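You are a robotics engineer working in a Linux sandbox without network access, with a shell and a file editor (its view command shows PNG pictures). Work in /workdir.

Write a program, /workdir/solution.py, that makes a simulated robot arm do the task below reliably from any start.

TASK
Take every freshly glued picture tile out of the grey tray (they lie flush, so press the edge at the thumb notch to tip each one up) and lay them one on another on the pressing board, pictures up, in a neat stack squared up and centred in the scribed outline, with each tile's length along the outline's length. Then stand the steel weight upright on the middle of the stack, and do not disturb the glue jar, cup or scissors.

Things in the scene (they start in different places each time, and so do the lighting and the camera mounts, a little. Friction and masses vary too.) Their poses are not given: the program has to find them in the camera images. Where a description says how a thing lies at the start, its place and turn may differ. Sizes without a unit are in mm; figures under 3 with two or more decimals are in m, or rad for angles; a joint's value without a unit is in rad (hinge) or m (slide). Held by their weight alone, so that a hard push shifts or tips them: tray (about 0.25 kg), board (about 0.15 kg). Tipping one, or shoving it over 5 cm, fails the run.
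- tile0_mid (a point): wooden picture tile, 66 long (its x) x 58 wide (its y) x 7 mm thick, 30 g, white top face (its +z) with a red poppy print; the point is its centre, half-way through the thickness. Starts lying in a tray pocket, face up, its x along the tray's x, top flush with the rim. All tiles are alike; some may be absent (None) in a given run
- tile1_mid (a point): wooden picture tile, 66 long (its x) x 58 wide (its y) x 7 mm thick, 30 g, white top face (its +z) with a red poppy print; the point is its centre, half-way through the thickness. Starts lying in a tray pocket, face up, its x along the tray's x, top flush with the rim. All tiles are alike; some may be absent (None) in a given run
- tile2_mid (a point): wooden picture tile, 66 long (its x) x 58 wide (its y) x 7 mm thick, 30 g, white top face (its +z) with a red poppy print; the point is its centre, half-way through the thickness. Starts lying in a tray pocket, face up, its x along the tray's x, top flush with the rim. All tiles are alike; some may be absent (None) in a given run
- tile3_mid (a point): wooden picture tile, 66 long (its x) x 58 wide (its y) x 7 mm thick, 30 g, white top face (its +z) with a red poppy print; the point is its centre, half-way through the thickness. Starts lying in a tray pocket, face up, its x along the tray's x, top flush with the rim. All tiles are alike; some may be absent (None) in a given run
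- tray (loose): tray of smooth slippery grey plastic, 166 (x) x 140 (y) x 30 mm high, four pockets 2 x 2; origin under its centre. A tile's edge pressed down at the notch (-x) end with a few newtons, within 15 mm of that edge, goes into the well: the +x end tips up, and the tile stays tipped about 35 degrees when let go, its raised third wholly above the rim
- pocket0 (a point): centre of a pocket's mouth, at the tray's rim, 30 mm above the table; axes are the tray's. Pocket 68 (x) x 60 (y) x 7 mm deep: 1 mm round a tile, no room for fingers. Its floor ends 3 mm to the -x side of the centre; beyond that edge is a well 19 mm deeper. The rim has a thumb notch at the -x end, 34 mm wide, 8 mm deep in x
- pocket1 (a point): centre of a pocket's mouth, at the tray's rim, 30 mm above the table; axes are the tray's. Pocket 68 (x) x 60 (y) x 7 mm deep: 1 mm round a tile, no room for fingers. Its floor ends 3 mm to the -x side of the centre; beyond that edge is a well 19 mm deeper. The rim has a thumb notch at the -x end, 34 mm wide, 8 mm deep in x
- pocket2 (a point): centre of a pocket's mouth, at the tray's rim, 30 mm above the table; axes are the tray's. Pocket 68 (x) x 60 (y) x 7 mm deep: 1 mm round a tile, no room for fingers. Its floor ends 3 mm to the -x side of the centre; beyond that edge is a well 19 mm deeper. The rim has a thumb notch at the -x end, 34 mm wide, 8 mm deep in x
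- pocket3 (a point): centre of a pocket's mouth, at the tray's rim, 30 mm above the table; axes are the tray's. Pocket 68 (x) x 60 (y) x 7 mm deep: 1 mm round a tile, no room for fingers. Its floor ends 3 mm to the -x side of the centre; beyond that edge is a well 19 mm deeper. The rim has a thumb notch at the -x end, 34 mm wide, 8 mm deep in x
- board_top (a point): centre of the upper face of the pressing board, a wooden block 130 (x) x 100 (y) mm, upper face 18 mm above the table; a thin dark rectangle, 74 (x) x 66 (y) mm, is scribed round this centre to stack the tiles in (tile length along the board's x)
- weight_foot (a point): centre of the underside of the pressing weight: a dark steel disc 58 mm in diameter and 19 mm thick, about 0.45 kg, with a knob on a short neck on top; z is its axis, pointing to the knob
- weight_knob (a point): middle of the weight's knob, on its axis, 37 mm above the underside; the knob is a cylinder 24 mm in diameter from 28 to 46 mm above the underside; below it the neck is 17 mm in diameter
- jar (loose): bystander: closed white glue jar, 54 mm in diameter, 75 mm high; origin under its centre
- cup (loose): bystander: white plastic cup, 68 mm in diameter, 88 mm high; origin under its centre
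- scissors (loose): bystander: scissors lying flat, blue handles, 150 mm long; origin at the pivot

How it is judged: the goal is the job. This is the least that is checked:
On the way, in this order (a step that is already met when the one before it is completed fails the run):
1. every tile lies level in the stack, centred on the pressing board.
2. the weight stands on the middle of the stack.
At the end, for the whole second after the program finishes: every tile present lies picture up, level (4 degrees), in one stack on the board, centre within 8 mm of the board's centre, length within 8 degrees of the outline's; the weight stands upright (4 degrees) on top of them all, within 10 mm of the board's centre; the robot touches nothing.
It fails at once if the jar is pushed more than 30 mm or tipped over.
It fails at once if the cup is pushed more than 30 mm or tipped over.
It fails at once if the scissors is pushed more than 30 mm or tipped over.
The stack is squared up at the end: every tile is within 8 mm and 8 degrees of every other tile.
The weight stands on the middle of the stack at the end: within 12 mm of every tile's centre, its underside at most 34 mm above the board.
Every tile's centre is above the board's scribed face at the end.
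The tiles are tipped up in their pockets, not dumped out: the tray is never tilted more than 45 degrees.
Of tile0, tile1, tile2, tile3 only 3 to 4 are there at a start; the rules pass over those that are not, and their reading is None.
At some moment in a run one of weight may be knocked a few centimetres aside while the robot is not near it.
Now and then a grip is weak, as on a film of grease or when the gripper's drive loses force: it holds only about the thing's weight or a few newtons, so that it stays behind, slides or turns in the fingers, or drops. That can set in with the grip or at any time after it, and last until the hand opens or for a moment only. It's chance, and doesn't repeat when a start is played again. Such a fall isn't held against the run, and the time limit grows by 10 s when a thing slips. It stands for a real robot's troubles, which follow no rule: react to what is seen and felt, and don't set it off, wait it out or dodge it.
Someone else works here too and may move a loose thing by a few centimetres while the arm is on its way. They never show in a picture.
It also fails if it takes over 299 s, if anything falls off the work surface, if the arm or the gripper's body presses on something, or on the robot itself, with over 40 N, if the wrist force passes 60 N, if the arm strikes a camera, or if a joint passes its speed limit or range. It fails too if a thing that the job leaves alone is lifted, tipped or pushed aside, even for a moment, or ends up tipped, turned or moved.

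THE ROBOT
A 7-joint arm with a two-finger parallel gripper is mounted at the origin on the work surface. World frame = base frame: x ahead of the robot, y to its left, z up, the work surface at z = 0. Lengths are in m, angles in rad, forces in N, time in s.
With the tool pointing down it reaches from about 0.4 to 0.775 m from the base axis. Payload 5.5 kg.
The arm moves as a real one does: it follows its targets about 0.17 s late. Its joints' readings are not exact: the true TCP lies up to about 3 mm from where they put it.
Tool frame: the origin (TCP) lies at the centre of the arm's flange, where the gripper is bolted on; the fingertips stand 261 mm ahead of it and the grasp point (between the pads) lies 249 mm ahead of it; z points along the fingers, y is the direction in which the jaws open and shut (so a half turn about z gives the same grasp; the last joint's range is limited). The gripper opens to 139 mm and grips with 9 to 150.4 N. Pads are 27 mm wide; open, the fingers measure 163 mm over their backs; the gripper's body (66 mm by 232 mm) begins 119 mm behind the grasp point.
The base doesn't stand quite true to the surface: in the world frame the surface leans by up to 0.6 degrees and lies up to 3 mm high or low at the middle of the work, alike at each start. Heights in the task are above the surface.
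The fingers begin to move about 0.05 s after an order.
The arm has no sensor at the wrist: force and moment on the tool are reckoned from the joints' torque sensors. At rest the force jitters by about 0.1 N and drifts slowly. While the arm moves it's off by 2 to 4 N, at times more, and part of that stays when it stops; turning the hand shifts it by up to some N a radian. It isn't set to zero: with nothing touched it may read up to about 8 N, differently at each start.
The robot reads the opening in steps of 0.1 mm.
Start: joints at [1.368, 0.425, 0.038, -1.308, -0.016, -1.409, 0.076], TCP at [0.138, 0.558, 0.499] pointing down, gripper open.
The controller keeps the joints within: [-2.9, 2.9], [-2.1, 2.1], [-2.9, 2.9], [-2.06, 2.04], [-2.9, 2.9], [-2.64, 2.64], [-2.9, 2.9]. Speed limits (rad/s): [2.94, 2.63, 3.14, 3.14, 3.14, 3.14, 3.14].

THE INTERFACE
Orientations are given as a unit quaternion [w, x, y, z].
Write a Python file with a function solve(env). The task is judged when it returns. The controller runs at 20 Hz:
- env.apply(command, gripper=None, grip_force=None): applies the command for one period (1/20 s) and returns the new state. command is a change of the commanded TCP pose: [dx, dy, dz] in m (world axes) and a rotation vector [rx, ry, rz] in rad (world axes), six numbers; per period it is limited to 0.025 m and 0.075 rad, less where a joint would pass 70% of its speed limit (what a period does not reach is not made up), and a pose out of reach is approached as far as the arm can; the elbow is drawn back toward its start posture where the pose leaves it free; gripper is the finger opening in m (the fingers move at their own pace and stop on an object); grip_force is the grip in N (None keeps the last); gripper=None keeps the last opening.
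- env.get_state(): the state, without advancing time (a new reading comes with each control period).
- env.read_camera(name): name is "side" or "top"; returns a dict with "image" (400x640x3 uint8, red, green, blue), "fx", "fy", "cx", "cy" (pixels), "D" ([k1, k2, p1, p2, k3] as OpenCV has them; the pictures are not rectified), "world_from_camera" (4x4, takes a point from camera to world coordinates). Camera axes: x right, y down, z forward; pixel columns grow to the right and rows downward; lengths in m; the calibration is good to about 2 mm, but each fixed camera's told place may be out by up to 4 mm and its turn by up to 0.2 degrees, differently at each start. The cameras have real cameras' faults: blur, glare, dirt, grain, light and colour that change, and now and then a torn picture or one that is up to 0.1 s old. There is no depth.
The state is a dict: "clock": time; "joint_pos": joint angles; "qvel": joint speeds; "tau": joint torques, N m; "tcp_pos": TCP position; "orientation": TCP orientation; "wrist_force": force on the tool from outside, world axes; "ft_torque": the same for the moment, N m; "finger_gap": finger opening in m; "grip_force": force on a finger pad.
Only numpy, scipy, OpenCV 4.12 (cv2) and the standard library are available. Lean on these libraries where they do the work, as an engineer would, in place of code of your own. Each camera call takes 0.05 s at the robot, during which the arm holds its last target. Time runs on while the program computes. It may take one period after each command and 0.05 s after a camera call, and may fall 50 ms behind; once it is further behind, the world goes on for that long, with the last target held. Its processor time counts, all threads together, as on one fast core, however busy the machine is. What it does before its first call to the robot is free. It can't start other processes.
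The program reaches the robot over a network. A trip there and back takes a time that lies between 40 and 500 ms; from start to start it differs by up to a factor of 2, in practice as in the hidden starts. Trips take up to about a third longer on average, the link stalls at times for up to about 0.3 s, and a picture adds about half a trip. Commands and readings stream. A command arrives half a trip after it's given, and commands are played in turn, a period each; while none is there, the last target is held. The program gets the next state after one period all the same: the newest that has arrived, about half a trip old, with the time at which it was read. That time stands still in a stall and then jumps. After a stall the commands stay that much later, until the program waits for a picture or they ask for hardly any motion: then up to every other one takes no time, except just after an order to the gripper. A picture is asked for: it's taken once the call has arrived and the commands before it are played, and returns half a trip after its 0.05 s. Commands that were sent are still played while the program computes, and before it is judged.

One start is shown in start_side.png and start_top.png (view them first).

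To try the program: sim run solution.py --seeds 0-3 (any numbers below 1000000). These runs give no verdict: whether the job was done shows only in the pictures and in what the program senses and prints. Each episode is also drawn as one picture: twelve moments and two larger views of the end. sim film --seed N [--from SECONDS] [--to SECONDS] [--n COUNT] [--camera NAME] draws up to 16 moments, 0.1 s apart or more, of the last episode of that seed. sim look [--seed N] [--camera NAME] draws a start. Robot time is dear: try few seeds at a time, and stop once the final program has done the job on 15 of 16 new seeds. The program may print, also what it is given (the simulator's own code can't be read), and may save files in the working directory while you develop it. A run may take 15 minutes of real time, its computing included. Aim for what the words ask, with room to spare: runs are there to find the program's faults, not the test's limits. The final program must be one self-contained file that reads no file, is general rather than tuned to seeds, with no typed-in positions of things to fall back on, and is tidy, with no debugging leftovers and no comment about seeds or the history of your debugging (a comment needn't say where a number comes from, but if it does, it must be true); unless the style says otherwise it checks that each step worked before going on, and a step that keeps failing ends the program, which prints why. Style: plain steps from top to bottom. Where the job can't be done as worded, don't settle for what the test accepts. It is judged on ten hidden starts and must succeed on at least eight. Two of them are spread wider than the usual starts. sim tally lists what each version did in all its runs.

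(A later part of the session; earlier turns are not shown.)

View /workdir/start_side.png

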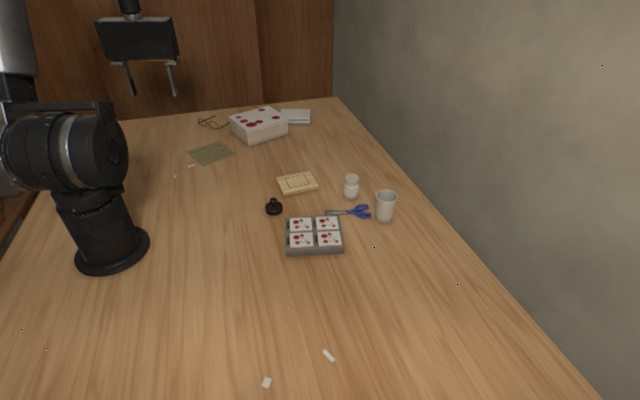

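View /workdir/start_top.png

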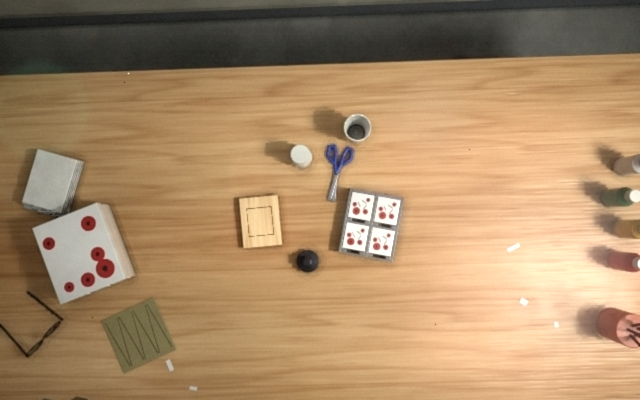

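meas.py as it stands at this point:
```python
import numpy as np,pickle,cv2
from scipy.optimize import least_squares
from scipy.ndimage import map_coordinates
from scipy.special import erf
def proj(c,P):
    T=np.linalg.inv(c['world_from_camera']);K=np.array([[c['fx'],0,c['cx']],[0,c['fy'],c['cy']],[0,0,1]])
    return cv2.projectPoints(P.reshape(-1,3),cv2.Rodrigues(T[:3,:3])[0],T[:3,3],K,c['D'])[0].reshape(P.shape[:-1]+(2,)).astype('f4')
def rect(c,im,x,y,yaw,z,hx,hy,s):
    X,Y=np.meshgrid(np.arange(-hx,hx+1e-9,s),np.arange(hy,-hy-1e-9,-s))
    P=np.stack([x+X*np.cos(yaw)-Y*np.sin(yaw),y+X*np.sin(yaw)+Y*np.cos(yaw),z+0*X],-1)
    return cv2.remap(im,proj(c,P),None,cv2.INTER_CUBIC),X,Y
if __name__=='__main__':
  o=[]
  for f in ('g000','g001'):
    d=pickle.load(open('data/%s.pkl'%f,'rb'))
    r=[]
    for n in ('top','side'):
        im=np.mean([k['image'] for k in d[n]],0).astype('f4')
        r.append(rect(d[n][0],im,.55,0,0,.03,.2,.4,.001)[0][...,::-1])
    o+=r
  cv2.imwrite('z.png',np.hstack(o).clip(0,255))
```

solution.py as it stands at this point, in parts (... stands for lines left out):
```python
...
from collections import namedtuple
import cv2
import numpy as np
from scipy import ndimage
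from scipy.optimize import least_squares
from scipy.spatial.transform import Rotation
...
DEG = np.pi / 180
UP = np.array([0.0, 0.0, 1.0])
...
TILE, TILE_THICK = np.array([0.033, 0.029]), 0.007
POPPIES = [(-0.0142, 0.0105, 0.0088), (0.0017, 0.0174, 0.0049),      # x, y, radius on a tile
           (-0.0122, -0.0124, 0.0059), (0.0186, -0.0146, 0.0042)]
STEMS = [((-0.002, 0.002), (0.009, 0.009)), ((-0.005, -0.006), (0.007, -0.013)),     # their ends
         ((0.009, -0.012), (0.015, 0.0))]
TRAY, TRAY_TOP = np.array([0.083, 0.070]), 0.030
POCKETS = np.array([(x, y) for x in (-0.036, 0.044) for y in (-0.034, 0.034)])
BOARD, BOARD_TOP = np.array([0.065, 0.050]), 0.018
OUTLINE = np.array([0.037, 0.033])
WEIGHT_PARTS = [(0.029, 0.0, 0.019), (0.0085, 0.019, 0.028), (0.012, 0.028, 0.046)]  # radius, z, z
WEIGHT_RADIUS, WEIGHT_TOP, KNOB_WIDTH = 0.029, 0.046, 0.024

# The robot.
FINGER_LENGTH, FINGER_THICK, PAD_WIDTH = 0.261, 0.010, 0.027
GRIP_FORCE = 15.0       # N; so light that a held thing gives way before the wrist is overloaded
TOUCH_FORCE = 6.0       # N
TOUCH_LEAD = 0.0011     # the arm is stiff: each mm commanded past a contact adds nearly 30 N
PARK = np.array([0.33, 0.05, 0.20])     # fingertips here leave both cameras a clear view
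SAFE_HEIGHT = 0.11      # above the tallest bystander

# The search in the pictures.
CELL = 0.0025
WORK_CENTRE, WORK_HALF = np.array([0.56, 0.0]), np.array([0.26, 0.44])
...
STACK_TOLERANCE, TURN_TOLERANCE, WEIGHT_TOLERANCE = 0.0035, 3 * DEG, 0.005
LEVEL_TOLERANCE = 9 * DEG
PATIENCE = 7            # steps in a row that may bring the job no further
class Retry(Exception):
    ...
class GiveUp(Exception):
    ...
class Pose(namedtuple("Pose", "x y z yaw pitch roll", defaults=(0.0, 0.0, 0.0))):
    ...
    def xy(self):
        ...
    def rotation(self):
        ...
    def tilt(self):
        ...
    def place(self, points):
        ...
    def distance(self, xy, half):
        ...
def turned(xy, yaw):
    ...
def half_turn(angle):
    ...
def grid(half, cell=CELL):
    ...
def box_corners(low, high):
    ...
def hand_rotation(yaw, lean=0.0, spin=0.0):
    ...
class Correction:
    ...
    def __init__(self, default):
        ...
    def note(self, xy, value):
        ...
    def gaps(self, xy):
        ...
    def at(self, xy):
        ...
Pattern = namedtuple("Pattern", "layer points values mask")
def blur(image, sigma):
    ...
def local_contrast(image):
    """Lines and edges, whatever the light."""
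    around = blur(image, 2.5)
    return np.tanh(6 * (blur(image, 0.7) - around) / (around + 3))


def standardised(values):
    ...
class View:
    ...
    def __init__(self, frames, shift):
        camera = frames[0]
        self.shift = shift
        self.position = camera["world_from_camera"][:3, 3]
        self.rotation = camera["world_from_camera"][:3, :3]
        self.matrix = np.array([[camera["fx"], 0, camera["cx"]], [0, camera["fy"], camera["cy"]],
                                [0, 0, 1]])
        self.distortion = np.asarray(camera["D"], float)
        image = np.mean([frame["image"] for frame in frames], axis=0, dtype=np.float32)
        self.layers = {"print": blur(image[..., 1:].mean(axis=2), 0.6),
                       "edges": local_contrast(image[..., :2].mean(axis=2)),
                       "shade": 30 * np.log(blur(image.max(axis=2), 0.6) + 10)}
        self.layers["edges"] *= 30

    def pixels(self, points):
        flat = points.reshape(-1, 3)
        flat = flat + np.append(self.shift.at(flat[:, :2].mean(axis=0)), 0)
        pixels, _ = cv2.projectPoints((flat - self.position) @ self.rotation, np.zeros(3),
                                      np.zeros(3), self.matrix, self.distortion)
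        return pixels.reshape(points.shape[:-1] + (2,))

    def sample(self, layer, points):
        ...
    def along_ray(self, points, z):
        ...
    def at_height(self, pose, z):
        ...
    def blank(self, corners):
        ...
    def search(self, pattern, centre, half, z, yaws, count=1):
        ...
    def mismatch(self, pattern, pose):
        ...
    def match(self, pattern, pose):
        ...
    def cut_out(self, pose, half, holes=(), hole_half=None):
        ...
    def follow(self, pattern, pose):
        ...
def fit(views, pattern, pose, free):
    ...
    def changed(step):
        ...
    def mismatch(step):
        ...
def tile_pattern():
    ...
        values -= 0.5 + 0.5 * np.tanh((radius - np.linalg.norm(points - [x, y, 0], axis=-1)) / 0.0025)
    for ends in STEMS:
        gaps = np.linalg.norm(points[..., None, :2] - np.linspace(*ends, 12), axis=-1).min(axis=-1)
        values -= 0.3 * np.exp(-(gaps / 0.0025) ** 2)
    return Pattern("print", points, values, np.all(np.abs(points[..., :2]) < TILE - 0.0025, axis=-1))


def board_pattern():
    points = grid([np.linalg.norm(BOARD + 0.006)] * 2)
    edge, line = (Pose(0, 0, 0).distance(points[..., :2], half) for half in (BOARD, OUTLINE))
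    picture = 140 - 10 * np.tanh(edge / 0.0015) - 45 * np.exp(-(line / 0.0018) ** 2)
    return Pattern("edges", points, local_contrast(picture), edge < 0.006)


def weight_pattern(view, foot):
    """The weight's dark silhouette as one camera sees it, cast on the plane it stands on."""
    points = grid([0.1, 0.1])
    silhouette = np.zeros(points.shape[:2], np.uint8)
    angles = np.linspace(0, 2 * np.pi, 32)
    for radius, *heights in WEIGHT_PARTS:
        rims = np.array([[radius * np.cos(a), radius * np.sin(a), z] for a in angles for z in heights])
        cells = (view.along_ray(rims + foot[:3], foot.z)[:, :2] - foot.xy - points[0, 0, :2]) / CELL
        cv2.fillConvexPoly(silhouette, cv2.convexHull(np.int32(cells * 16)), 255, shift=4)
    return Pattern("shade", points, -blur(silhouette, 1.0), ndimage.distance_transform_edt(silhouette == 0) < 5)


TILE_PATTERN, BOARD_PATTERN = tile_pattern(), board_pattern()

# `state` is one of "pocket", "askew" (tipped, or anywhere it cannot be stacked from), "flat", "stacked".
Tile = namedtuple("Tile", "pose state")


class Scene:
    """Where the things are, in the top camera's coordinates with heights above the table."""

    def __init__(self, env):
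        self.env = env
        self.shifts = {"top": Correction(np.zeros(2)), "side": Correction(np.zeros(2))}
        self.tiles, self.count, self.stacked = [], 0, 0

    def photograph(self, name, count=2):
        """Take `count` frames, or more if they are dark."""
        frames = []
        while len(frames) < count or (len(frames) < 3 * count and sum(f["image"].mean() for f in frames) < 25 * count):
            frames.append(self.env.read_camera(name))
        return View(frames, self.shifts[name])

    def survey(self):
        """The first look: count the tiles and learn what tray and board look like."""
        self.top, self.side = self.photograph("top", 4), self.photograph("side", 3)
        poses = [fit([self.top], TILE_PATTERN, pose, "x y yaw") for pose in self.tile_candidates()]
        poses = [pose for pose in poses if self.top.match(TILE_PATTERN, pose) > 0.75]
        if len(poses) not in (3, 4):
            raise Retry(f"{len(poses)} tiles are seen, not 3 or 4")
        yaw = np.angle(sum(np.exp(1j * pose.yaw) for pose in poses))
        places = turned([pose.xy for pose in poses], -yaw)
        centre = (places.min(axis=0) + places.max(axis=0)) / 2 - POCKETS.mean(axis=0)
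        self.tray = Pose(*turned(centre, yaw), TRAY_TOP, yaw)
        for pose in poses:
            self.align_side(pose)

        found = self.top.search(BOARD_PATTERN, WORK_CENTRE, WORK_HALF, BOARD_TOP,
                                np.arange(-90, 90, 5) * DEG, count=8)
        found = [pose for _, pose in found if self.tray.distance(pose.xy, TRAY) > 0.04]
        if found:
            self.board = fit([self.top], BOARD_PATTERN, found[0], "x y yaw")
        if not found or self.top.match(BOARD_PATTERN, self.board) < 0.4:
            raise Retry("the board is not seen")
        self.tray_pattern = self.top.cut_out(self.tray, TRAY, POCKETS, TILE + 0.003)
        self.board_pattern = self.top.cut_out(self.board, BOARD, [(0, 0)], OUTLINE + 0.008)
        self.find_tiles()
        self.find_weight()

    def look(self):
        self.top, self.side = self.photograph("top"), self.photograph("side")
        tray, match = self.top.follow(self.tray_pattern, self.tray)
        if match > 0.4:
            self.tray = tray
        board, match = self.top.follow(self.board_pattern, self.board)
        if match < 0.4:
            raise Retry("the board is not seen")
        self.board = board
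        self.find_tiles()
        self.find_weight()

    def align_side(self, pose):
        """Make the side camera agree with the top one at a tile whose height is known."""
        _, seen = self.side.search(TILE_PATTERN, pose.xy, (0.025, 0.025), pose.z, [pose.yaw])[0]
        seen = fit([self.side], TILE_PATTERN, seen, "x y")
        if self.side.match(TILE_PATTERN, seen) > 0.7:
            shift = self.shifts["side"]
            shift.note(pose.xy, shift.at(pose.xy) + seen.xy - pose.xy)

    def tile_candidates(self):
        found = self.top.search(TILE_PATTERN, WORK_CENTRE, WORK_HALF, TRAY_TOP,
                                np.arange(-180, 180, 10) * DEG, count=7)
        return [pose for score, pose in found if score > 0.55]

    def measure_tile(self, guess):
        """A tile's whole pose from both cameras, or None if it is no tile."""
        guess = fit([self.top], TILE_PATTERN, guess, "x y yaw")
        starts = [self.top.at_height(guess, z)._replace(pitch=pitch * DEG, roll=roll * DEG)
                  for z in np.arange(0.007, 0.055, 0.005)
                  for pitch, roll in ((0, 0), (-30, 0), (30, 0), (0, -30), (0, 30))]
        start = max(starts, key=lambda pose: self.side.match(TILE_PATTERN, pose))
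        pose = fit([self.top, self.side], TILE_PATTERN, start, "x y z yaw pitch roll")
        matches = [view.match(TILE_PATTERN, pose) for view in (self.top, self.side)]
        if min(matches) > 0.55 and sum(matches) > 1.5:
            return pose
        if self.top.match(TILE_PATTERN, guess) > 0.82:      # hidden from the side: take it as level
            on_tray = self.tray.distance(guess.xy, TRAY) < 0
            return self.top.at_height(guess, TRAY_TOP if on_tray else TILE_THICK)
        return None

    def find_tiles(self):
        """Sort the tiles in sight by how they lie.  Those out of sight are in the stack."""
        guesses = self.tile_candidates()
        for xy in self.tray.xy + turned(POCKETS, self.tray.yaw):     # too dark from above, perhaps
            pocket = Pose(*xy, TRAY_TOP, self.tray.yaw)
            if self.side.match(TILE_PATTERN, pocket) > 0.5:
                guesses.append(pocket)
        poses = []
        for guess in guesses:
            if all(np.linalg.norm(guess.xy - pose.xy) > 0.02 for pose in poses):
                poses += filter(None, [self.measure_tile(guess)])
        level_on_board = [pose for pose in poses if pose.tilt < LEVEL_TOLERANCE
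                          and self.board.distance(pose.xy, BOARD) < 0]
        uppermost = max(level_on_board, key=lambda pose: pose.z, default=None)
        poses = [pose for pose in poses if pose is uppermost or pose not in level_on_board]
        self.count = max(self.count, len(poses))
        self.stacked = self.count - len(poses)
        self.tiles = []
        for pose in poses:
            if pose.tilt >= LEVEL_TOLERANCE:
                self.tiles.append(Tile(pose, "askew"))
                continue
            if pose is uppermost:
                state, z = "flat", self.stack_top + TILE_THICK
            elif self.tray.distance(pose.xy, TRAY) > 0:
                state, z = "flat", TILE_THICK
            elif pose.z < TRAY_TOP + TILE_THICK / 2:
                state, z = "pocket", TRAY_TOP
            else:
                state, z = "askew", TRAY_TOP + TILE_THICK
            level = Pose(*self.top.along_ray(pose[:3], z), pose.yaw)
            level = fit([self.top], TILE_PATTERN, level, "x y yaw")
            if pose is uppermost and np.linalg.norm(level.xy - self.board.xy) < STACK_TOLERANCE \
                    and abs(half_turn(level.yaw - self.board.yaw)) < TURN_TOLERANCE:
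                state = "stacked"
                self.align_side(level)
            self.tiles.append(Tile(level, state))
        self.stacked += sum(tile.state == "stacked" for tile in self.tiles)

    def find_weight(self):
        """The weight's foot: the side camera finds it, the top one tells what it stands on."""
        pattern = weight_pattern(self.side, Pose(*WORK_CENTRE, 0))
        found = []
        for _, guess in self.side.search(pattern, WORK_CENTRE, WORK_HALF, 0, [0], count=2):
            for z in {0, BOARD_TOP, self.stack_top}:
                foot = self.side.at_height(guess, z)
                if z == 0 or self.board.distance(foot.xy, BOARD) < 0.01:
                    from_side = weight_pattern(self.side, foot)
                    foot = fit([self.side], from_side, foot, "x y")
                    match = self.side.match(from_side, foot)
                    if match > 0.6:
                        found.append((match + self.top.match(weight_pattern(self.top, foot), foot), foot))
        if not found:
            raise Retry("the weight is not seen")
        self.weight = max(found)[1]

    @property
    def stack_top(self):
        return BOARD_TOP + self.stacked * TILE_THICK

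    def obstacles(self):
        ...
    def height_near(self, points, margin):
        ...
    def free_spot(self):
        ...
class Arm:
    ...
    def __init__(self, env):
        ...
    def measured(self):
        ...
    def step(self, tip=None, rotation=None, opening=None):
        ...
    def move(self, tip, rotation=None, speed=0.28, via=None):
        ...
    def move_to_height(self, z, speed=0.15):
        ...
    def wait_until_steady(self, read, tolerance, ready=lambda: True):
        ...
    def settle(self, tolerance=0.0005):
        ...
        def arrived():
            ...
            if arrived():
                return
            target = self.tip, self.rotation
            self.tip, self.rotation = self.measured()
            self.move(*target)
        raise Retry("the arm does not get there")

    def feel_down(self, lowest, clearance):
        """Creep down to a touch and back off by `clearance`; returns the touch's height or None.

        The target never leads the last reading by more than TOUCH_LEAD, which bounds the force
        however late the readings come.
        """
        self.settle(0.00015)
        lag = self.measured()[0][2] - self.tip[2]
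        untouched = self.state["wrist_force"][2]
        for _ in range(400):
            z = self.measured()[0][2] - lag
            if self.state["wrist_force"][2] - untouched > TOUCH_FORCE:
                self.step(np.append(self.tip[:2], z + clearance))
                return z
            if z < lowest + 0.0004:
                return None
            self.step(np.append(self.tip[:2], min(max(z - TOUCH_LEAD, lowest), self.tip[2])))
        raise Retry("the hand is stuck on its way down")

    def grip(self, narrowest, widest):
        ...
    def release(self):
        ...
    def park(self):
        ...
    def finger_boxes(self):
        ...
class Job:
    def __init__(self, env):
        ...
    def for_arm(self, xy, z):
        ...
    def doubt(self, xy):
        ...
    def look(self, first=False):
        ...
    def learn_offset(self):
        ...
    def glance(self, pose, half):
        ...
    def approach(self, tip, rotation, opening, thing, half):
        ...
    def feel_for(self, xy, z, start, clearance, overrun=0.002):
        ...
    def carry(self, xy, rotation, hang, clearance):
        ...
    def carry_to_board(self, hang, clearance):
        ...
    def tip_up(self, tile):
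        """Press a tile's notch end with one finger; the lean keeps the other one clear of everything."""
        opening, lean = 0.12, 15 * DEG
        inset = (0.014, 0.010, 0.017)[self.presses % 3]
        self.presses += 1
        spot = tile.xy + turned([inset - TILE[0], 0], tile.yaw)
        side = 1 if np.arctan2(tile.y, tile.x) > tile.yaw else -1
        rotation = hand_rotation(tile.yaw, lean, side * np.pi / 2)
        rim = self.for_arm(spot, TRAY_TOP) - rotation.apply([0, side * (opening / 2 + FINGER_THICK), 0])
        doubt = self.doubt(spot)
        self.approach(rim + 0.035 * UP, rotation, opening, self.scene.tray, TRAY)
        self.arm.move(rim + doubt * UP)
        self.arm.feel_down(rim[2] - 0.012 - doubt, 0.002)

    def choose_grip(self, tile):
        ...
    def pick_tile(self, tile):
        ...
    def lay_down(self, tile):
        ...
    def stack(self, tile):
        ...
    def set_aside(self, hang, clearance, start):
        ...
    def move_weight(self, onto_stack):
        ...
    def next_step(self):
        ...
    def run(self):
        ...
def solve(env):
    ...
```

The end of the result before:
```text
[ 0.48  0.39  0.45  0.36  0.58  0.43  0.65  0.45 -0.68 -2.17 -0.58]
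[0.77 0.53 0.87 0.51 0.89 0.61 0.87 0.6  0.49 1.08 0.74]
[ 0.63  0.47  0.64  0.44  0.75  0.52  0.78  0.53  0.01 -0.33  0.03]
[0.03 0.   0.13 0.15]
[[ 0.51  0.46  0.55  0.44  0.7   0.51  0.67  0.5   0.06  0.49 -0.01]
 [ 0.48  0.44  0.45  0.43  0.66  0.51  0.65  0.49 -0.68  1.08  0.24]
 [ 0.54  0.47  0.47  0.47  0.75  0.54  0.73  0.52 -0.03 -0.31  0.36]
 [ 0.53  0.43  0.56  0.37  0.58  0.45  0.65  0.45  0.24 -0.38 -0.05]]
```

```bash
cd /workdir; python3 - <<'E'
s=open('solution.py').read()
s=s.replace('''    picture = 140 - 10 * np.tanh(edge / 0.0015) - 45 * np.exp(-(line / 0.0018) ** 2)
''','''    halo = np.exp(-((edge - 0.002) / 0.003) ** 2)
    picture = 140 - 12 * np.tanh(edge / 0.0015) - 15 * halo - 45 * np.exp(-(line / 0.0018) ** 2)
''')
s=s.replace("self.top.match(BOARD_PATTERN, self.board) < 0.4","self.top.match(BOARD_PATTERN, self.board) < 0.55")
open('solution.py','w').write(s)
E
cat > wrap.py <<'E'

import pickle, traceback
_L=[];_F=[]
def _w(cls,name,after):
    f=getattr(cls,name)
    def g(self,*a,**k):
        r=f(self,*a,**k); after(self,r,*a); return r
    setattr(cls,name,g)
def _mm(v): return np.round(np.asarray(v,float)*1e3,1).tolist()
def _look(j,r,*a):
    s=j.scene;b=s.board
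    _F.append(('look',j.arm.state['clock'],b,s.tray,s.weight,list(map(tuple,s.tiles)),s.top.layers['print'].astype('u1')[:1]))
    t=' '.join('%s(%.0f %.0f %.0f y%.0f p%.0f r%.0f)'%(st[0],*(np.array(p[:3])*1e3),*(np.array(p[3:])/DEG)) if st!='pocket' else 'p' for p,st in s.tiles)
    e=[(_mm(turned(p.xy-b.xy,-b.yaw)),round(float(half_turn(p.yaw-b.yaw)/DEG),1)) for p,st in s.tiles if b.distance(p.xy,BOARD)<0]
    print('   #',t,e,'n%d/%d'%(s.stacked,s.count),'T(%.0f %.0f %.0f %.2f)'%(s.tray.x*1e3,s.tray.y*1e3,s.tray.yaw/DEG,s.top.match(s.tray_pattern,s.tray)),'B(%.1f %.1f %.1f %.2f)'%(b.x*1e3,b.y*1e3,b.yaw/DEG,s.top.match(s.board_pattern,b)),'W(%.0f %.0f %.0f)'%tuple(np.array(s.weight[:3])*1e3),'off',_mm(j.offset.at(b.xy)))
_w(Job,'look',_look)
_fd=Arm.feel_down
def _feel(self,lowest,c):
    t=self.state['clock'];z0=self.tip[2];n=len(_L)
    r=_fd(self,lowest,c)
    _L.append(None)
    print('      feel %.1f->%s (low %.1f) %.1fs'%(z0*1e3,None if r is None else round(r*1e3,1),lowest*1e3,self.state['clock']-t));return r
Arm.feel_down=_feel
_w(Job,'glance',lambda j,r,p,h: r is p or print('      glance moved',_mm(r.xy-p.xy)))
class _E:
    def __init__(s,e): s.e=e;s.frames=[];s.log=[]
    def get_state(s): return s.e.get_state()
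    def apply(s,*a): r=s.e.apply(*a); s.log.append(r); return r
    def read_camera(s,n):
        r=s.e.read_camera(n); s.frames.append((n,s.log[-1]['clock'] if s.log else 0,r)); return r
_solve=solve
def solve(env):
    e=_E(env)
    try: _solve(e)
    finally:
        n='/workdir/data/r%d.pkl'%int(e.frames[0][2]['world_from_camera'][0,3]*1e5); print(n)
        pickle.dump((e.frames,e.log),open(n,'wb'))
E
cat > dev.sh <<'E'
cd /workdir; cat solution.py wrap.py > dev.py; sim run dev.py --seeds $1
E
time sh dev.sh 0
```

```text
seed 0: ran (103.07 s, 14.67 s of it while the program computed)
  peaks (forces smoothed over 0.04 s; joint_speed as a share of its limit): {'wrist_N': 13.9, 'joint_speed': 0.36}; upsets: ['weight knocked at 41.9 s']
  printed:
       # p p p p [] n0/4 T(499 294 -10 1.00) B(570.8 -144.6 10.7 1.00) W(459 142 0) off [0.0, 0.0]
      1.9 s: tip up a tile
          feel 56.1->36.3 (low 28.1) 7.7s
       # p p p [] n1/4 T(500 294 -10 0.88) B(570.8 -144.7 10.7 1.00) W(459 143 0) off [0.0, 0.0]
     19.4 s: tip up a tile
          feel 56.1->34.5 (low 28.1) 14.5s
       # p p [] n2/4 T(501 295 -10 0.77) B(570.8 -144.7 10.7 1.00) W(474 94 0) off [0.0, 0.0]
     42.0 s: tip up a tile
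          feel 56.1->38.7 (low 28.1) 13.0s
       # p [] n3/4 T(502 295 -10 0.68) B(570.8 -144.7 10.7 1.00) W(474 94 0) off [0.0, 0.0]
     62.5 s: tip up a tile
          feel 56.1->36.3 (low 28.1) 14.4s
       #  [] n4/4 T(502 295 -10 0.58) B(570.8 -144.7 10.7 1.00) W(474 94 0) off [0.0, 0.0]
     85.1 s: find the tiles
       #  [] n4/4 T(502 295 -10 0.58) B(570.8 -144.7 10.7 1.00) W(474 94 0) off [0.0, 0.0]
     87.5 s: find the tiles
       #  [] n4/4 T(502 295 -10 0.57) B(570.8 -144.7 10.7 1.00) W(474 94 0) off [0.0, 0.0]
     89.8 s: find the tiles
       #  [] n4/4 T(502 295 -10 0.57) B(570.8 -144.7 10.7 1.00) W(474 94 0) off [0.0, 0.0]
     92.1 s: find the tiles
       #  [] n4/4 T(502 295 -10 0.58) B(570.8 -144.5 10.6 1.00) W(474 94 0) off [0.0, 0.0]
     94.8 s: find the tiles
       #  [] n4/4 T(502 295 -10 0.57) B(570.8 -144.7 10.7 1.00) W(474 94 0) off [0.0, 0.0]
     97.2 s: find the tiles
       #  [] n4/4 T(502 295 -10 0.57) B(570.8 -144.7 10.7 1.00) W(474 94 0) off [0.0, 0.0]
    Stopped: 7 steps in a row got no further; the next was to find the tiles.
    /workdir/data/r55881.pkl
seed 0 drawn, picture: /workdir/pics/film_9_0.png
1 run

real	1m26.487s
user	0m0.025s
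sys	0m0.005s
```

```bash
cd /workdir; cat > rv.py <<'E'
import pickle,numpy as np,cv2,sys
from solution import *
np.set_printoptions(precision=3,suppress=True,linewidth=150)
def load(n): return pickle.load(open('data/r%s.pkl'%n,'rb'))
def crop(f,xy,z=.02,r=50,k=5):
    u,v=View([f],Correction(np.zeros(2))).pixels(np.array([[*xy,z]]))[0].astype(int)
    im=cv2.getRectSubPix(f['image'],(2*r,2*r),(float(u),float(v))).astype(float)
    return cv2.resize(np.clip(im*255/np.percentile(im,99.5),0,255).astype('u1')[...,::-1],None,fx=k,fy=k,interpolation=cv2.INTER_CUBIC)
def at(F,name,t): return [f for n,c,f in F if n==name and c>=t][0]
E
python3 - <<'E'
from rv import *
F,L=load(55881)
cv2.imwrite('z.png',np.vstack([np.hstack([crop(at(F,n,t),(.5,.294)) for t in (16,38,83)]) for n in ('top','side')]))
print(np.array([(s['clock'],s['tcp_pos'][2]*1e3,*s['wrist_force']) for s in L if 23<s['clock']<39][::6]))
E
```

View /workdir/z.png

```text
[[ 23.033 410.435   3.098  -0.086  -3.503]
 [ 23.333 383.856   2.266   1.491  -2.812]
 [ 23.633 365.505   0.97    2.658  -2.165]
 [ 23.933 357.225   1.771   3.908  -1.644]
 [ 24.058 345.272   0.258   1.483  -4.618]
 [ 25.05  335.543   0.054   1.87   -2.358]
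 [ 25.35  329.88    1.283   2.841  -2.49 ]
 [ 25.65  308.11    0.938   2.211  -3.394]
 [ 25.958 308.068   0.744   1.734  -1.364]
 [ 26.25  308.109   0.429   1.365  -2.239]
 [ 26.542 308.053   0.103   1.348  -2.544]
 [ 26.858 307.266   0.304   0.557  -3.246]
 [ 27.158 306.597   1.288   1.7    -3.469]
 [ 27.45  306.344   1.668   2.247  -2.99 ]
 [ 27.75  305.805   0.483   2.315  -2.981]
 [ 28.05  305.276  -0.317   2.468  -2.706]
 [ 28.333 304.91    0.21    2.256  -2.578]
 [ 28.417 304.763   0.389   2.427  -2.699]
 [ 28.942 304.225   1.01    2.893  -2.447]
 [ 29.25  303.628   0.718   1.839  -3.028]
 [ 29.542 303.146   0.289   2.295  -3.321]
 [ 29.85  302.615   0.901   2.763  -3.415]
 [ 30.15  302.087   0.986   2.624  -2.558]
 [ 30.45  301.611   1.691   2.501  -2.979]
 [ 30.742 301.115   0.983   2.967  -2.209]
 [ 31.058 300.629   1.19    1.868  -2.075]
 [ 31.35  300.094   1.723   1.854  -2.408]
 [ 31.65  299.572   0.805   1.874  -2.129]
 [ 31.817 299.275   0.96    1.979  -2.015]
 [ 32.25  298.725   1.267   2.009  -2.23 ]
 [ 32.55  298.144   0.947   2.202  -3.002]
 [ 32.833 297.621  -0.215   2.049  -1.696]
 [ 33.15  297.141  -0.032   2.448  -1.698]
 [ 33.45  296.674   0.819   2.565  -1.817]
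 [ 33.742 296.158   0.575   2.808  -2.999]
 [ 34.05  295.644   0.527   2.019  -2.561]
 [ 34.35  295.167   1.36    1.781  -2.506]
 [ 34.65  294.67    1.181   2.183  -1.413]
 [ 34.95  294.157   1.406   1.933  -2.141]
 [ 35.25  293.672   0.874   2.068  -2.582]
 [ 35.55  293.184   0.51    1.344  -2.827]
 [ 35.85  292.668  -0.7     1.368  -2.51 ]
 [ 36.142 292.194   0.544   1.838  -1.404]
 [ 36.442 291.693   0.113   2.215  -2.346]
 [ 36.742 291.195  -0.31    2.381  -2.806]
 [ 37.05  290.686   0.717   2.212  -2.906]
 [ 37.35  290.175   0.87    1.092  -2.182]
 [ 37.642 289.684   1.226   0.738  -2.394]
 [ 37.958 289.169   0.752   1.37   -2.443]
 [ 38.25  288.696   1.595   0.311  -2.624]
 [ 38.55  288.196   1.942   1.482  -2.771]
 [ 38.858 287.692   1.654   1.622  -3.153]]
```

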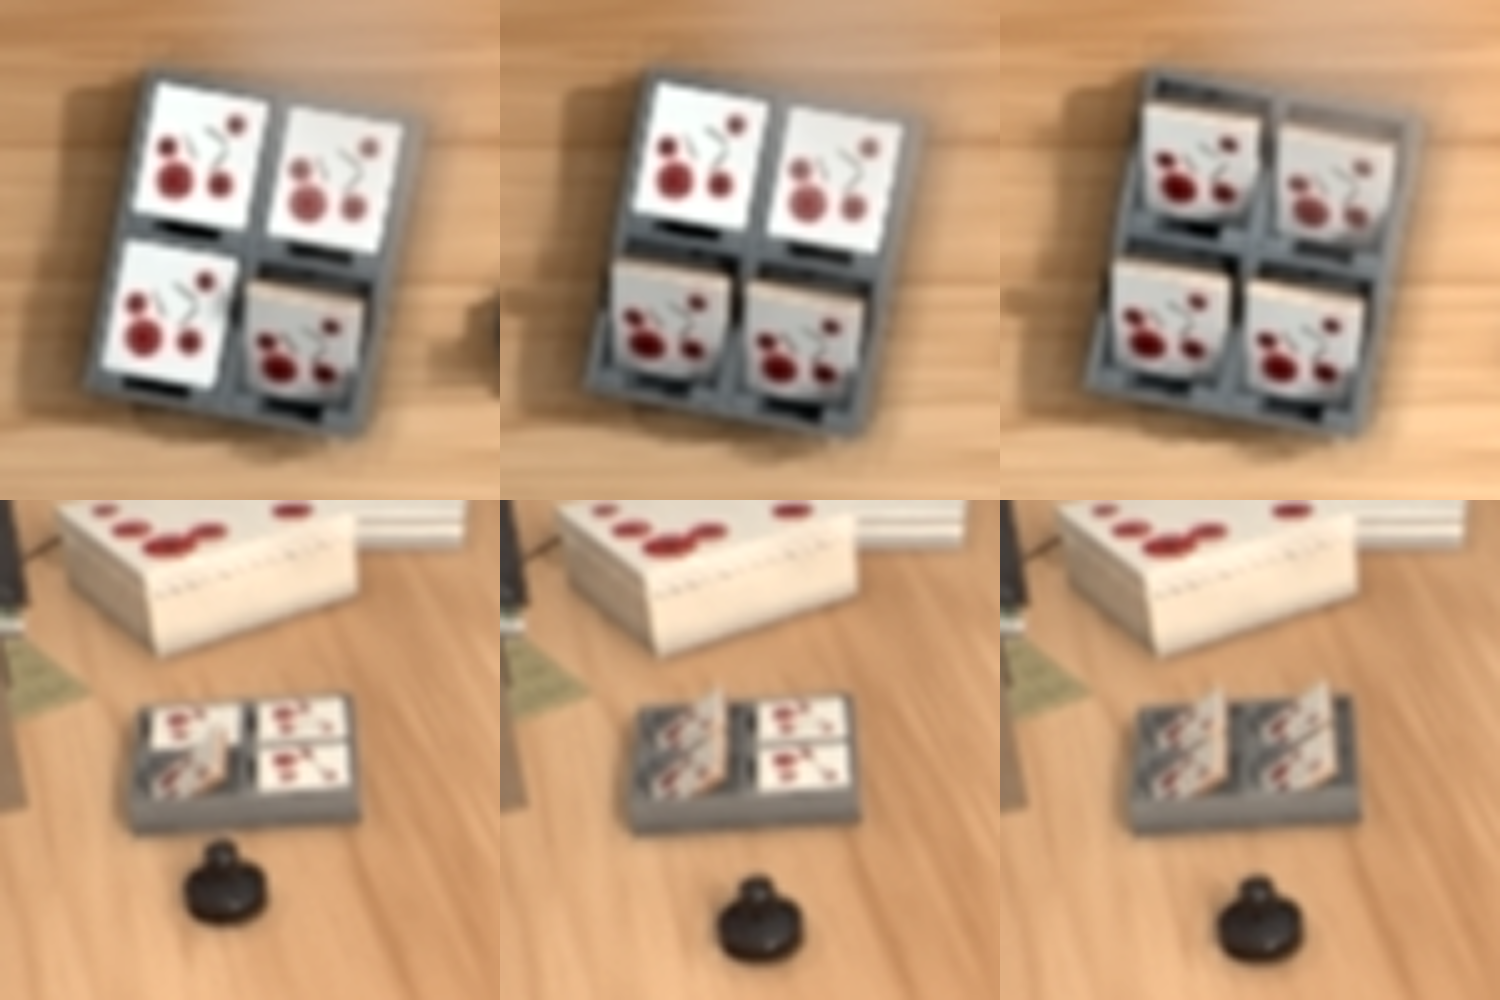

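```bash
cd /workdir; cat > tt.py <<'E'
from rv import *
import solution as S
F,L=load(55881)
print(np.array([(s['clock'],s['tcp_pos'][2]*1e3,*s['wrist_force']) for s in L if 12.9<s['clock']<14.6]))
class Fake:
    def __init__(s,fr): s.fr=fr;s.i={'top':0,'side':0}
    def read_camera(s,n):
        l=s.fr[n]; s.i[n]+=1; return l[(s.i[n]-1)%len(l)]
def fk(F,t,k=2): return Fake({n:[f for m,c,f in F if m==n and c>=t][:k] for n in('top','side')})
sc=Scene(fk(F,0,3));sc.survey()
def addl(v,fr):
    im=np.mean([f['image'] for f in fr],0)
    v.layers['red']=100*blur((im[...,0]-im[...,1:].mean(2))/(im.sum(2)+15),.6)
    g=blur(im[...,1:].mean(2),.6); v.layers['flat']=100*g/(blur(cv2.dilate(g,np.ones((7,7))),1.5)+3)
def rep(sc):
  for n in('top','side'): addl(getattr(sc,n),sc.env.fr[n])
  for xy in sc.tray.xy + turned(POCKETS, sc.tray.yaw):
    p=Pose(*(xy+turned([-.007,0],sc.tray.yaw)),.029,sc.tray.yaw,-36*DEG);o=[]
    for lay,sg in(('print',1),('red',-1),('flat',1)):
        P=TILE_PATTERN._replace(layer=lay,values=sg*TILE_PATTERN.values,mask=TILE_PATTERN.mask&(TILE_PATTERN.points[...,0]>-.024))
        q=fit([sc.top,sc.side],P,p,'x y z pitch')
        o+=[sc.top.match(P,p),sc.side.match(P,p),sc.top.match(P,q),sc.side.match(P,q)]
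        if lay=='red': qq=q
    print(np.round(o,2),(turned(qq.xy-xy,-sc.tray.yaw)*1e3).round(1),round(qq.z*1e3,1),round(qq.pitch/DEG))
for t in (16,38,83):
    sc.env=fk(F,t);sc.look();rep(sc);print()
for f in('g000','g004'):
    sc=Scene(Fake(pickle.load(open('data/%s.pkl'%f,'rb'))));sc.survey();rep(sc)
E
python3 tt.py
```

```text
[[ 12.933 301.348   1.451   2.171  -2.555]
 [ 12.967 301.267   1.586   1.784  -2.396]
 [ 13.033 301.065   1.769   1.876  -2.561]
 [ 13.083 300.884   2.035   2.259  -2.038]
 [ 13.117 300.803   1.65    2.301  -2.303]
 [ 13.183 300.594   1.379   2.242  -2.167]
 [ 13.233 300.436   1.394   1.836  -2.449]
 [ 13.283 300.286   0.899   0.969  -2.936]
 [ 13.342 300.095  -0.117   1.438  -2.485]
 [ 13.383 299.965   0.172   1.571  -2.665]
 [ 13.433 299.815  -0.538   2.115  -2.585]
 [ 13.483 299.663  -0.768   2.272  -2.584]
 [ 13.533 299.512  -0.561   2.792  -2.454]
 [ 13.583 299.374   0.015   1.994  -2.649]
 [ 13.625 299.211   0.329   1.454  -2.779]
 [ 13.683 299.026   0.085   1.484  -2.923]
 [ 13.725 298.891   0.748   1.708  -3.202]
 [ 13.783 298.737   1.04    2.001  -3.116]
 [ 13.833 298.575   0.694   1.773  -2.972]
 [ 13.875 298.449   0.579   2.698  -2.39 ]
 [ 13.942 298.241  -0.411   2.429  -2.745]
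 [ 13.983 298.113  -0.294   2.748  -2.223]
 [ 14.042 297.94    0.052   2.946  -2.614]
 [ 14.092 297.783  -0.129   2.81   -2.566]
 [ 14.117 297.685   0.031   2.739  -2.496]
 [ 14.183 297.488   0.243   2.449  -2.235]
 [ 14.233 297.32   -0.399   2.657  -2.247]
 [ 14.283 297.161  -0.143   2.506  -2.465]
 [ 14.333 297.029  -0.111   2.216  -2.759]
 [ 14.375 296.883   0.115   2.304  -2.57 ]
 [ 14.433 296.71    0.374   1.602  -2.68 ]
 [ 14.492 296.533   0.547   1.715  -2.547]
 [ 14.517 296.464   0.355   1.703  -2.403]
 [ 14.583 296.253   0.214   1.62   -3.021]]
[0.85 0.59 0.89 0.61 0.84 0.63 0.87 0.68 0.89 0.59 0.94 0.61] [-8.4 -0. ] 30.0 -39
[ 0.62 -0.05  0.97  0.73  0.66  0.02  0.91  0.73  0.62  0.    0.98  0.75] [-0.3  0.2] 29.2 5
[0.68 0.12 0.98 0.78 0.71 0.33 0.91 0.79 0.69 0.15 0.98 0.79] [-1.  -1.4] 30.1 0
[ 0.63 -0.    0.98  0.75  0.66  0.03  0.91  0.74  0.63  0.05  0.98  0.76] [-0.4 -1.1] 29.3 2

[0.84 0.58 0.89 0.62 0.82 0.58 0.87 0.63 0.88 0.64 0.94 0.67] [-8.8 -1.3] 29.9 -40
[0.86 0.52 0.91 0.54 0.82 0.55 0.86 0.59 0.9  0.57 0.95 0.58] [-7.7 -0.9] 27.8 -33
[0.69 0.14 0.98 0.78 0.73 0.34 0.91 0.78 0.71 0.17 0.98 0.8 ] [-1.3 -1.5] 30.1 0
[0.7  0.06 0.98 0.75 0.74 0.08 0.91 0.74 0.7  0.11 0.98 0.76] [-1.5 -1.2] 29.4 2

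[0.8  0.55 0.89 0.62 0.77 0.55 0.87 0.63 0.82 0.6  0.94 0.68] [-9.3 -1.7] 29.6 -38
[0.83 0.51 0.91 0.54 0.79 0.54 0.86 0.6  0.86 0.55 0.95 0.59] [-8.2 -1.3] 28.1 -32
[0.73 0.55 0.86 0.63 0.75 0.65 0.89 0.7  0.75 0.62 0.92 0.72] [-9.  -2.7] 29.0 -35
[0.78 0.47 0.9  0.53 0.74 0.49 0.84 0.62 0.82 0.5  0.95 0.58] [-8.8 -1.6] 27.3 -33

[0.57 0.09 0.98 0.94 0.64 0.31 0.9  0.9  0.58 0.1  0.98 0.94] [-0.2  0.3] 30.3 0
[0.46 0.02 0.98 0.94 0.53 0.21 0.91 0.89 0.47 0.05 0.98 0.94] [ 1.  -0.3] 30.2 0
[ 0.33  0.41  0.48  0.56  0.21 -0.33  0.24  0.17  0.24  0.27  0.43  0.42] [-4.2 -3.5] -24.0 -38
[0.51 0.03 0.98 0.93 0.56 0.25 0.9  0.88 0.51 0.04 0.98 0.93] [ 0.3 -0.5] 30.0 0
[0.58 0.06 0.89 0.88 0.   0.28 0.28 0.76 0.58 0.09 0.91 0.88] [-3.3 -5.1] 33.8 0
[ 0.54 -0.    0.87  0.82 -0.04  0.12  0.53  0.79  0.54  0.04  0.89  0.85] [ -1.3 -10.3] 36.9 0
[ 0.58 -0.02  0.93  0.87  0.2   0.31  0.5   0.82  0.57 -0.    0.94  0.88] [-2.3 -9.1] 36.6 -1
[ 0.09  0.32  0.14  0.57 -0.09 -0.31 -0.07  0.27  0.09  0.27  0.14  0.5 ] [4.5 1.6] 2.7 -63
```

```bash
cd /workdir; cat > tt.py <<'E'
from rv import *
F,L=load(55881)
print(np.array([(s['clock'],s['tcp_pos'][2]*1e3,*s['wrist_force']) for s in L if 15.2<s['clock']<16.2]))
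class Fake:
    def __init__(s,fr): s.fr=fr;s.i={'top':0,'side':0}
    def read_camera(s,n):
        l=s.fr[n]; s.i[n]+=1; return l[(s.i[n]-1)%len(l)]
def fk(F,t,k=2): return Fake({n:[f for m,c,f in F if m==n and c>=t][:k] for n in('top','side')})
sc=Scene(fk(F,0,3));sc.survey()
pts=TILE_PATTERN.points;e=Pose(0,0,0).distance(pts[...,:2],TILE)
ins=.5-.5*np.tanh(e/.002);ramp=np.interp(pts[...,0],[-.03,.015],[.5,1])
def mk(b,x0,ym): return TILE_PATTERN._replace(values=ins*ramp*(.2+.8*TILE_PATTERN.values)+(1-ins)*b,mask=(e<.005)&(pts[...,0]>x0)&(pts[...,1]<ym))
Ps=[mk(.45,-.024,1),mk(.45,-.024,.024),mk(.45,-.005,.024)]
def rep(sc):
  for xy in sc.tray.xy + turned(POCKETS, sc.tray.yaw):
    p=Pose(*(xy+turned([-.0085,0],sc.tray.yaw)),.029,sc.tray.yaw,-37*DEG);o=[]
    for P in Ps:
        for v in (sc.top,sc.side):
            q=fit([v],P,p,'x y');o+=['%.2f/%.2f(%.0f)'%(v.match(P,p),v.match(P,q),1e3*np.linalg.norm(q.xy-p.xy))]
    print(*o)
for t in (16,38,83):
    sc.env=fk(F,t);sc.look();rep(sc);print()
for f in('g000','g004'):
    sc=Scene(Fake(pickle.load(open('data/%s.pkl'%f,'rb'))));sc.survey();rep(sc)
E
python3 tt.py
```

```text
[[ 15.233 294.221   0.118   1.493  -1.928]
 [ 15.275 294.082   0.098   1.463  -2.117]
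 [ 15.342 293.883   0.186   1.45   -2.503]
 [ 15.383 293.752  -0.259   1.022  -2.676]
 [ 15.425 293.604   0.257   1.321  -2.653]
 [ 15.492 293.425  -0.576   1.418  -2.575]
 [ 15.525 293.312  -0.335   1.084  -3.061]
 [ 15.592 293.113   0.33    1.007  -3.055]
 [ 15.633 292.991   0.971   1.502  -2.948]
 [ 15.683 292.831   1.412   2.031  -3.005]
 [ 15.733 292.653   1.772   2.064  -2.789]
 [ 15.783 292.509   1.195   2.408  -3.272]
 [ 15.833 292.332   0.354   2.157  -2.928]
 [ 15.883 292.183   0.179   2.709  -2.978]
 [ 15.933 292.041   0.267   3.506  -3.124]
 [ 15.983 291.878   0.308   3.578  -3.06 ]
 [ 16.033 291.738   0.587   3.085  -2.749]
 [ 16.083 291.566   0.417   3.322  -2.825]
 [ 16.133 291.427  -0.223   3.191  -2.785]
 [ 16.183 291.259   0.398   2.752  -3.116]]
0.85/0.88(2) 0.58/0.60(2) 0.86/0.89(2) 0.71/0.73(1) 0.75/0.88(3) 0.51/0.60(2)
0.45/0.61(6) 0.06/0.53(30) 0.45/0.65(7) 0.06/0.59(32) 0.30/0.36(4) -0.04/0.14(19)
0.43/0.69(9) 0.16/0.45(13) 0.44/0.73(8) 0.17/0.45(11) 0.19/0.36(6) 0.02/0.15(10)
0.41/0.66(9) -0.04/0.43(21) 0.43/0.71(8) -0.05/0.44(17) 0.20/0.34(5) -0.02/0.50(26)

0.83/0.88(2) 0.67/0.74(2) 0.86/0.89(1) 0.72/0.78(2) 0.75/0.88(3) 0.54/0.76(3)
0.83/0.89(2) 0.66/0.73(3) 0.86/0.91(2) 0.69/0.75(2) 0.73/0.88(3) 0.54/0.78(3)
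0.45/0.69(8) 0.17/0.44(12) 0.46/0.73(8) 0.19/0.45(11) 0.20/0.34(4) 0.01/0.15(13)
0.48/0.67(7) 0.03/0.42(20) 0.50/0.72(7) 0.02/0.43(13) 0.22/0.83(12) -0.01/0.50(25)

0.82/0.87(2) 0.70/0.75(2) 0.86/0.89(1) 0.76/0.79(2) 0.77/0.88(2) 0.62/0.80(2)
0.82/0.89(2) 0.69/0.73(2) 0.87/0.91(1) 0.72/0.75(2) 0.77/0.89(2) 0.62/0.77(3)
0.77/0.90(3) 0.77/0.82(4) 0.84/0.91(2) 0.82/0.85(4) 0.79/0.92(3) 0.75/0.83(5)
0.82/0.92(3) 0.75/0.76(3) 0.87/0.93(2) 0.77/0.78(3) 0.82/0.92(2) 0.78/0.81(3)

0.40/0.77(11) 0.15/0.46(10) 0.37/0.76(11) 0.19/0.49(10) 0.31/0.35(4) 0.31/0.69(8)
0.33/0.79(12) 0.01/0.36(11) 0.28/0.78(12) 0.03/0.40(10) 0.29/0.33(3) 0.20/0.66(11)
0.49/0.50(3) 0.37/0.38(2) 0.55/0.64(7) 0.54/0.60(9) 0.27/0.41(6) 0.03/0.46(16)
0.37/0.83(10) 0.17/0.30(7) 0.32/0.82(10) 0.20/0.33(6) 0.30/0.38(5) 0.36/0.68(9)
0.40/0.79(12) 0.03/0.52(13) 0.38/0.83(13) 0.05/0.55(13) 0.24/0.88(14) 0.07/0.60(14)
0.37/0.76(13) -0.05/0.47(15) 0.35/0.79(13) -0.05/0.50(14) 0.20/0.87(14) 0.07/0.57(17)
0.40/0.80(11) 0.05/0.50(17) 0.37/0.82(11) 0.06/0.53(16) 0.23/0.30(2) 0.16/0.62(15)
0.00/0.23(9) 0.16/0.31(15) -0.12/0.11(10) 0.18/0.36(16) -0.18/-0.09(1) 0.16/0.24(4)
```

```bash
cd /workdir; python3 - <<'E'
s=open('solution.py').read()
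def R(a,b):
    global s
    assert s.count(a)==1,(s.count(a),a)
    s=s.replace(a,b)
R('''        self.distortion = np.asarray(camera["D"], float)
        image = np.mean([frame["image"] for frame in frames], axis=0, dtype=np.float32)
''','''        image = np.mean([frame["image"] for frame in frames], axis=0, dtype=np.float32)
        image = cv2.undistort(image, self.matrix, np.asarray(camera["D"], float))
''')
R('''local_contrast(image[..., :2].mean(axis=2)),''','''local_contrast((image[..., 0] + image[..., 1]) / 2),''')
R('''blur(image[..., 1:].mean(axis=2), 0.6)''','''blur((image[..., 1] + image[..., 2]) / 2, 0.5)''')
R('''blur(image.max(axis=2), 0.6) + 10)}
        self.layers["edges"] *= 30
''','''blur(np.maximum(image[..., 0], image[..., 2]), 0.5) + 10)}
''')
R("return np.tanh(6 *","return 30 * np.tanh(6 *")
R('''        pixels, _ = cv2.projectPoints((flat - self.position) @ self.rotation, np.zeros(3),
                                      np.zeros(3), self.matrix, self.distortion)
        return pixels.reshape(points.shape[:-1] + (2,))
''','''        rays = (flat - self.position) @ (self.rotation @ self.matrix.T)
        return (rays[:, :2] / rays[:, 2:]).reshape(points.shape[:-1] + (2,))
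''')
R('''def board_pattern():''','''def tipped_pattern():
    """A tipped tile darkens towards the well and has the grey tray round it."""
    _, points, values, _ = tile_pattern()
    x, y = points[..., 0], points[..., 1]
    edge = Pose(0, 0, 0).distance(points[..., :2], TILE)
    inside = 0.5 - 0.5 * np.tanh(edge / 0.002)
    face = np.interp(x, [-0.03, 0.015], [0.5, 1]) * (0.2 + 0.8 * values)
    return Pattern("print", points, inside * face + (1 - inside) * 0.45,
                   (edge < 0.005) & (x > -0.024) & (y < 0.024))


def board_pattern():''')
R("TILE_PATTERN, BOARD_PATTERN = tile_pattern(), board_pattern()","TILE_PATTERN, TIPPED_PATTERN, BOARD_PATTERN = tile_pattern(), tipped_pattern(), board_pattern()")
R('''BOARD, BOARD_TOP =''','''TIPPED_SHIFT, TIPPED_PITCH = -0.008, -37 * DEG      # a tipped tile's face, from its pocket's centre
BOARD, BOARD_TOP =''')
R('''        self.tray_pattern = self.top.cut_out(self.tray, TRAY, POCKETS, TILE + 0.003)
''','''        self.tray_patterns = [view.cut_out(self.tray, TRAY, POCKETS, TILE + 0.003) for view in self.views]
''')
R('''        tray, match = self.top.follow(self.tray_pattern, self.tray)
''','''        tray, match = max((view.follow(pattern, self.tray)
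                           for view, pattern in zip(self.views, self.tray_patterns)), key=lambda f: f[1])
''')
R('''    @property
    def stack_top''','''    @property
    def views(self):
        return self.top, self.side

    @property
    def stack_top''')
a=s.index("    def measure_tile");b=s.index("    def find_weight")
s=s[:a]+'''    def tile_in_pocket(self, xy):
        """The tile that lies flush or stands tipped in the pocket at xy, if any."""
        flush = Pose(*xy, TRAY_TOP, self.tray.yaw)
        pose = fit(self.views, TILE_PATTERN, flush, "x y")
        top, side = (view.match(TILE_PATTERN, pose) for view in self.views)
        if np.linalg.norm(pose.xy - xy) < 0.006 and top + side > 1.4 and side > 0.5:
            return Tile(pose, "pocket")
        tipped = Pose(*flush.place(np.array([TIPPED_SHIFT, 0, -0.001])), flush.yaw, TIPPED_PITCH)
        pose = fit(self.views, TIPPED_PATTERN, tipped, "x y")
        top, side = (view.match(TIPPED_PATTERN, pose) for view in self.views)
        if np.linalg.norm(pose.xy - tipped.xy) < 0.006 and (top > 0.78 or side > 0.66):
            return Tile(pose, "askew")
        return None

    def measure_tile(self, guess):
        """A tile's whole pose from both cameras, or None if it is no tile."""
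        guess = fit([self.top], TILE_PATTERN, guess, "x y yaw")
        if self.top.match(TILE_PATTERN, guess) < 0.64:
            return None
        starts = [self.top.at_height(guess, z)._replace(pitch=pitch * DEG, roll=roll * DEG)
                  for z in np.arange(0.002, 0.06, 0.004)
                  for pitch, roll in ((0, 0), (-25, 0), (25, 0), (0, -25), (0, 25))]
        start = max(starts, key=lambda pose: self.side.match(TILE_PATTERN, pose))
        pose = fit(self.views, TILE_PATTERN, start, "x y z yaw pitch roll")
        top, side = (view.match(TILE_PATTERN, pose) for view in self.views)
        if min(top, side) > 0.55 and top + side > 1.45:
            return pose
        if self.top.match(TILE_PATTERN, guess) > 0.82:      # hidden from the side: take it as level
            return self.top.at_height(guess, self.height_near(guess.xy[None], 0) + TILE_THICK)
        return None

    def level_tile(self, pose, z):
        """The exact pose of a tile known to lie level with its face at height z."""
        return fit([self.top], TILE_PATTERN, Pose(*self.top.along_ray(pose[:3], z), pose.yaw), "x y yaw")

    def find_tiles(self):
        """Sort the tiles in sight by how they lie.  Those out of sight are in the stack."""
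        pockets = self.tray.xy + turned(POCKETS, self.tray.yaw)
        tiles = list(filter(None, map(self.tile_in_pocket, pockets)))
        guesses = [guess for guess in self.tile_candidates()
                   if all(np.linalg.norm(guess.xy - tile.pose.xy) > 0.02 for tile in tiles)]
        on_board = []
        for pose in filter(None, map(self.measure_tile, guesses)):
            if pose.tilt > LEVEL_TOLERANCE:
                tiles.append(Tile(pose, "askew"))
            elif self.board.distance(pose.xy, BOARD) < 0:
                on_board.append(pose)
            elif self.tray.distance(pose.xy, TRAY) < 0:
                tiles.append(Tile(self.level_tile(pose, TRAY_TOP + TILE_THICK), "askew"))
            else:
                tiles.append(Tile(self.level_tile(pose, TILE_THICK), "flat"))
        self.count = self.count or len(tiles)
        self.stacked = max(self.count - len(tiles) - bool(on_board), 0)
        if on_board:
            pose = self.level_tile(max(on_board, key=lambda pose: pose.z), self.stack_top + TILE_THICK)
            squared = (np.linalg.norm(pose.xy - self.board.xy) < STACK_TOLERANCE
                       and abs(half_turn(pose.yaw - self.board.yaw)) < TURN_TOLERANCE)
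            tiles.append(Tile(pose, "stacked" if squared else "flat"))
            if squared:
                self.stacked += 1
                self.align_side(pose)
        self.tiles = tiles

'''+s[b:]
R('''        self.find_tiles()
        self.find_weight()

    def look''','''        self.find_weight()
        self.find_tiles()

    def look''')
R('''    def feel_down(self, lowest, clearance):''','''    def feel_down(self, lowest, clearance, lead=TOUCH_LEAD):''')
R("by more than TOUCH_LEAD,","by more than `lead`,")
R('''        self.settle(0.00015)
        lag = self.measured()[0][2] - self.tip[2]
''','''        self.settle(0.0002)
        lag = self.measured()[0][2] - self.tip[2]
        lag -= np.clip(lag, -0.0007, 0.0007)        # this much is only the joints' friction
''')
R("if z < lowest + 0.0004:","if z < lowest + 0.0008:")
R("max(z - TOUCH_LEAD, lowest)","max(z - lead, lowest)")
R("TOUCH_LEAD = 0.0011","TOUCH_LEAD = 0.0013")
R('''        self.arm.move(rim + doubt * UP)
        self.arm.feel_down(rim[2] - 0.012 - doubt, 0.002)''','''        self.arm.move(rim + (doubt - 0.002) * UP)
        self.arm.feel_down(rim[2] - 0.012 - doubt, 0.002, lead=0.0018)''')
open('solution.py','w').write(s)
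w=open('wrap.py').read()
w=w.replace("s.top.match(s.tray_pattern,s.tray))","s.top.match(s.tray_patterns[0],s.tray),s.side.match(s.tray_patterns[1],s.tray))").replace("T(%.0f %.0f %.0f %.2f)","T(%.0f %.0f %.0f %.2f %.2f)").replace("def _feel(self,lowest,c):","def _feel(self,lowest,c,**k):").replace("_fd(self,lowest,c)","_fd(self,lowest,c,**k)")
open('wrap.py','w').write(w)
E
cat >> rv.py <<'E'
class Fake:
    def __init__(s,fr): s.fr=fr;s.i={'top':0,'side':0}
    def read_camera(s,n):
        l=s.fr[n]; s.i[n]+=1; return l[(s.i[n]-1)%len(l)]
def fk(F,t):
    t0=[c for m,c,f in F if m=='top' and c>=t][0]
    return Fake({n:[f for m,c,f in F if m==n and c==t0] for n in('top','side')})
def times(F): return sorted({c for m,c,f in F if m=='top'})
E
python3 - <<'E'
from rv import *
import cProfile,pstats
F,L=load(55881)
sc=Scene(fk(F,0));sc.survey()
p=cProfile.Profile();p.enable()
for t in times(F)[1:5]:
    sc.env=fk(F,t);sc.look();print(np.array(sc.tray),[(t.state,np.array(t.pose)[:3]) for t in sc.tiles])
p.disable();pstats.Stats(p).sort_stats('cumtime').print_stats(14)
E
```

```text
[ 0.5    0.294  0.03  -0.169  0.     0.   ] [('askew', array([0.452, 0.268, 0.029])), ('pocket', array([0.47 , 0.334, 0.03 ])), ('pocket', array([0.537, 0.252, 0.03 ])), ('pocket', array([0.549, 0.319, 0.03 ]))]
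[ 0.5    0.297  0.03  -0.176  0.     0.   ] [('askew', array([0.453, 0.268, 0.029])), ('askew', array([0.465, 0.335, 0.029])), ('pocket', array([0.537, 0.252, 0.03 ])), ('pocket', array([0.549, 0.319, 0.03 ]))]
[ 0.5    0.297  0.03  -0.2    0.     0.   ] [('askew', array([0.453, 0.268, 0.029])), ('askew', array([0.465, 0.335, 0.029])), ('askew', array([0.531, 0.253, 0.029])), ('pocket', array([0.549, 0.319, 0.03 ]))]
[ 0.57   0.286  0.03  -0.149  0.     0.   ] []
         660051 function calls (659287 primitive calls) in 3.256 seconds

   Ordered by: cumulative time
   List reduced from 337 to 14 due to restriction <14>

   ncalls  tottime  percall  cumtime  percall filename:lineno(function)
        4    0.000    0.000    3.255    0.814 /workdir/solution.py:345(look)
       20    0.057    0.003    2.613    0.131 /workdir/solution.py:193(search)
      912    2.364    0.003    2.364    0.003 {filter2D}
        4    0.000    0.000    2.295    0.574 /workdir/solution.py:406(find_tiles)
        4    0.000    0.000    1.862    0.465 /workdir/solution.py:366(tile_candidates)
      912    0.002    0.000    1.579    0.002 /workdir/solution.py:206(<genexpr>)
       12    0.000    0.000    0.759    0.063 /workdir/solution.py:232(follow)
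       66    0.001    0.000    0.573    0.009 /workdir/solution.py:240(fit)
1484/1367    0.000    0.000    0.553    0.000 {built-in method builtins.max}
       12    0.000    0.000    0.552    0.046 /workdir/solution.py:347(<genexpr>)
```

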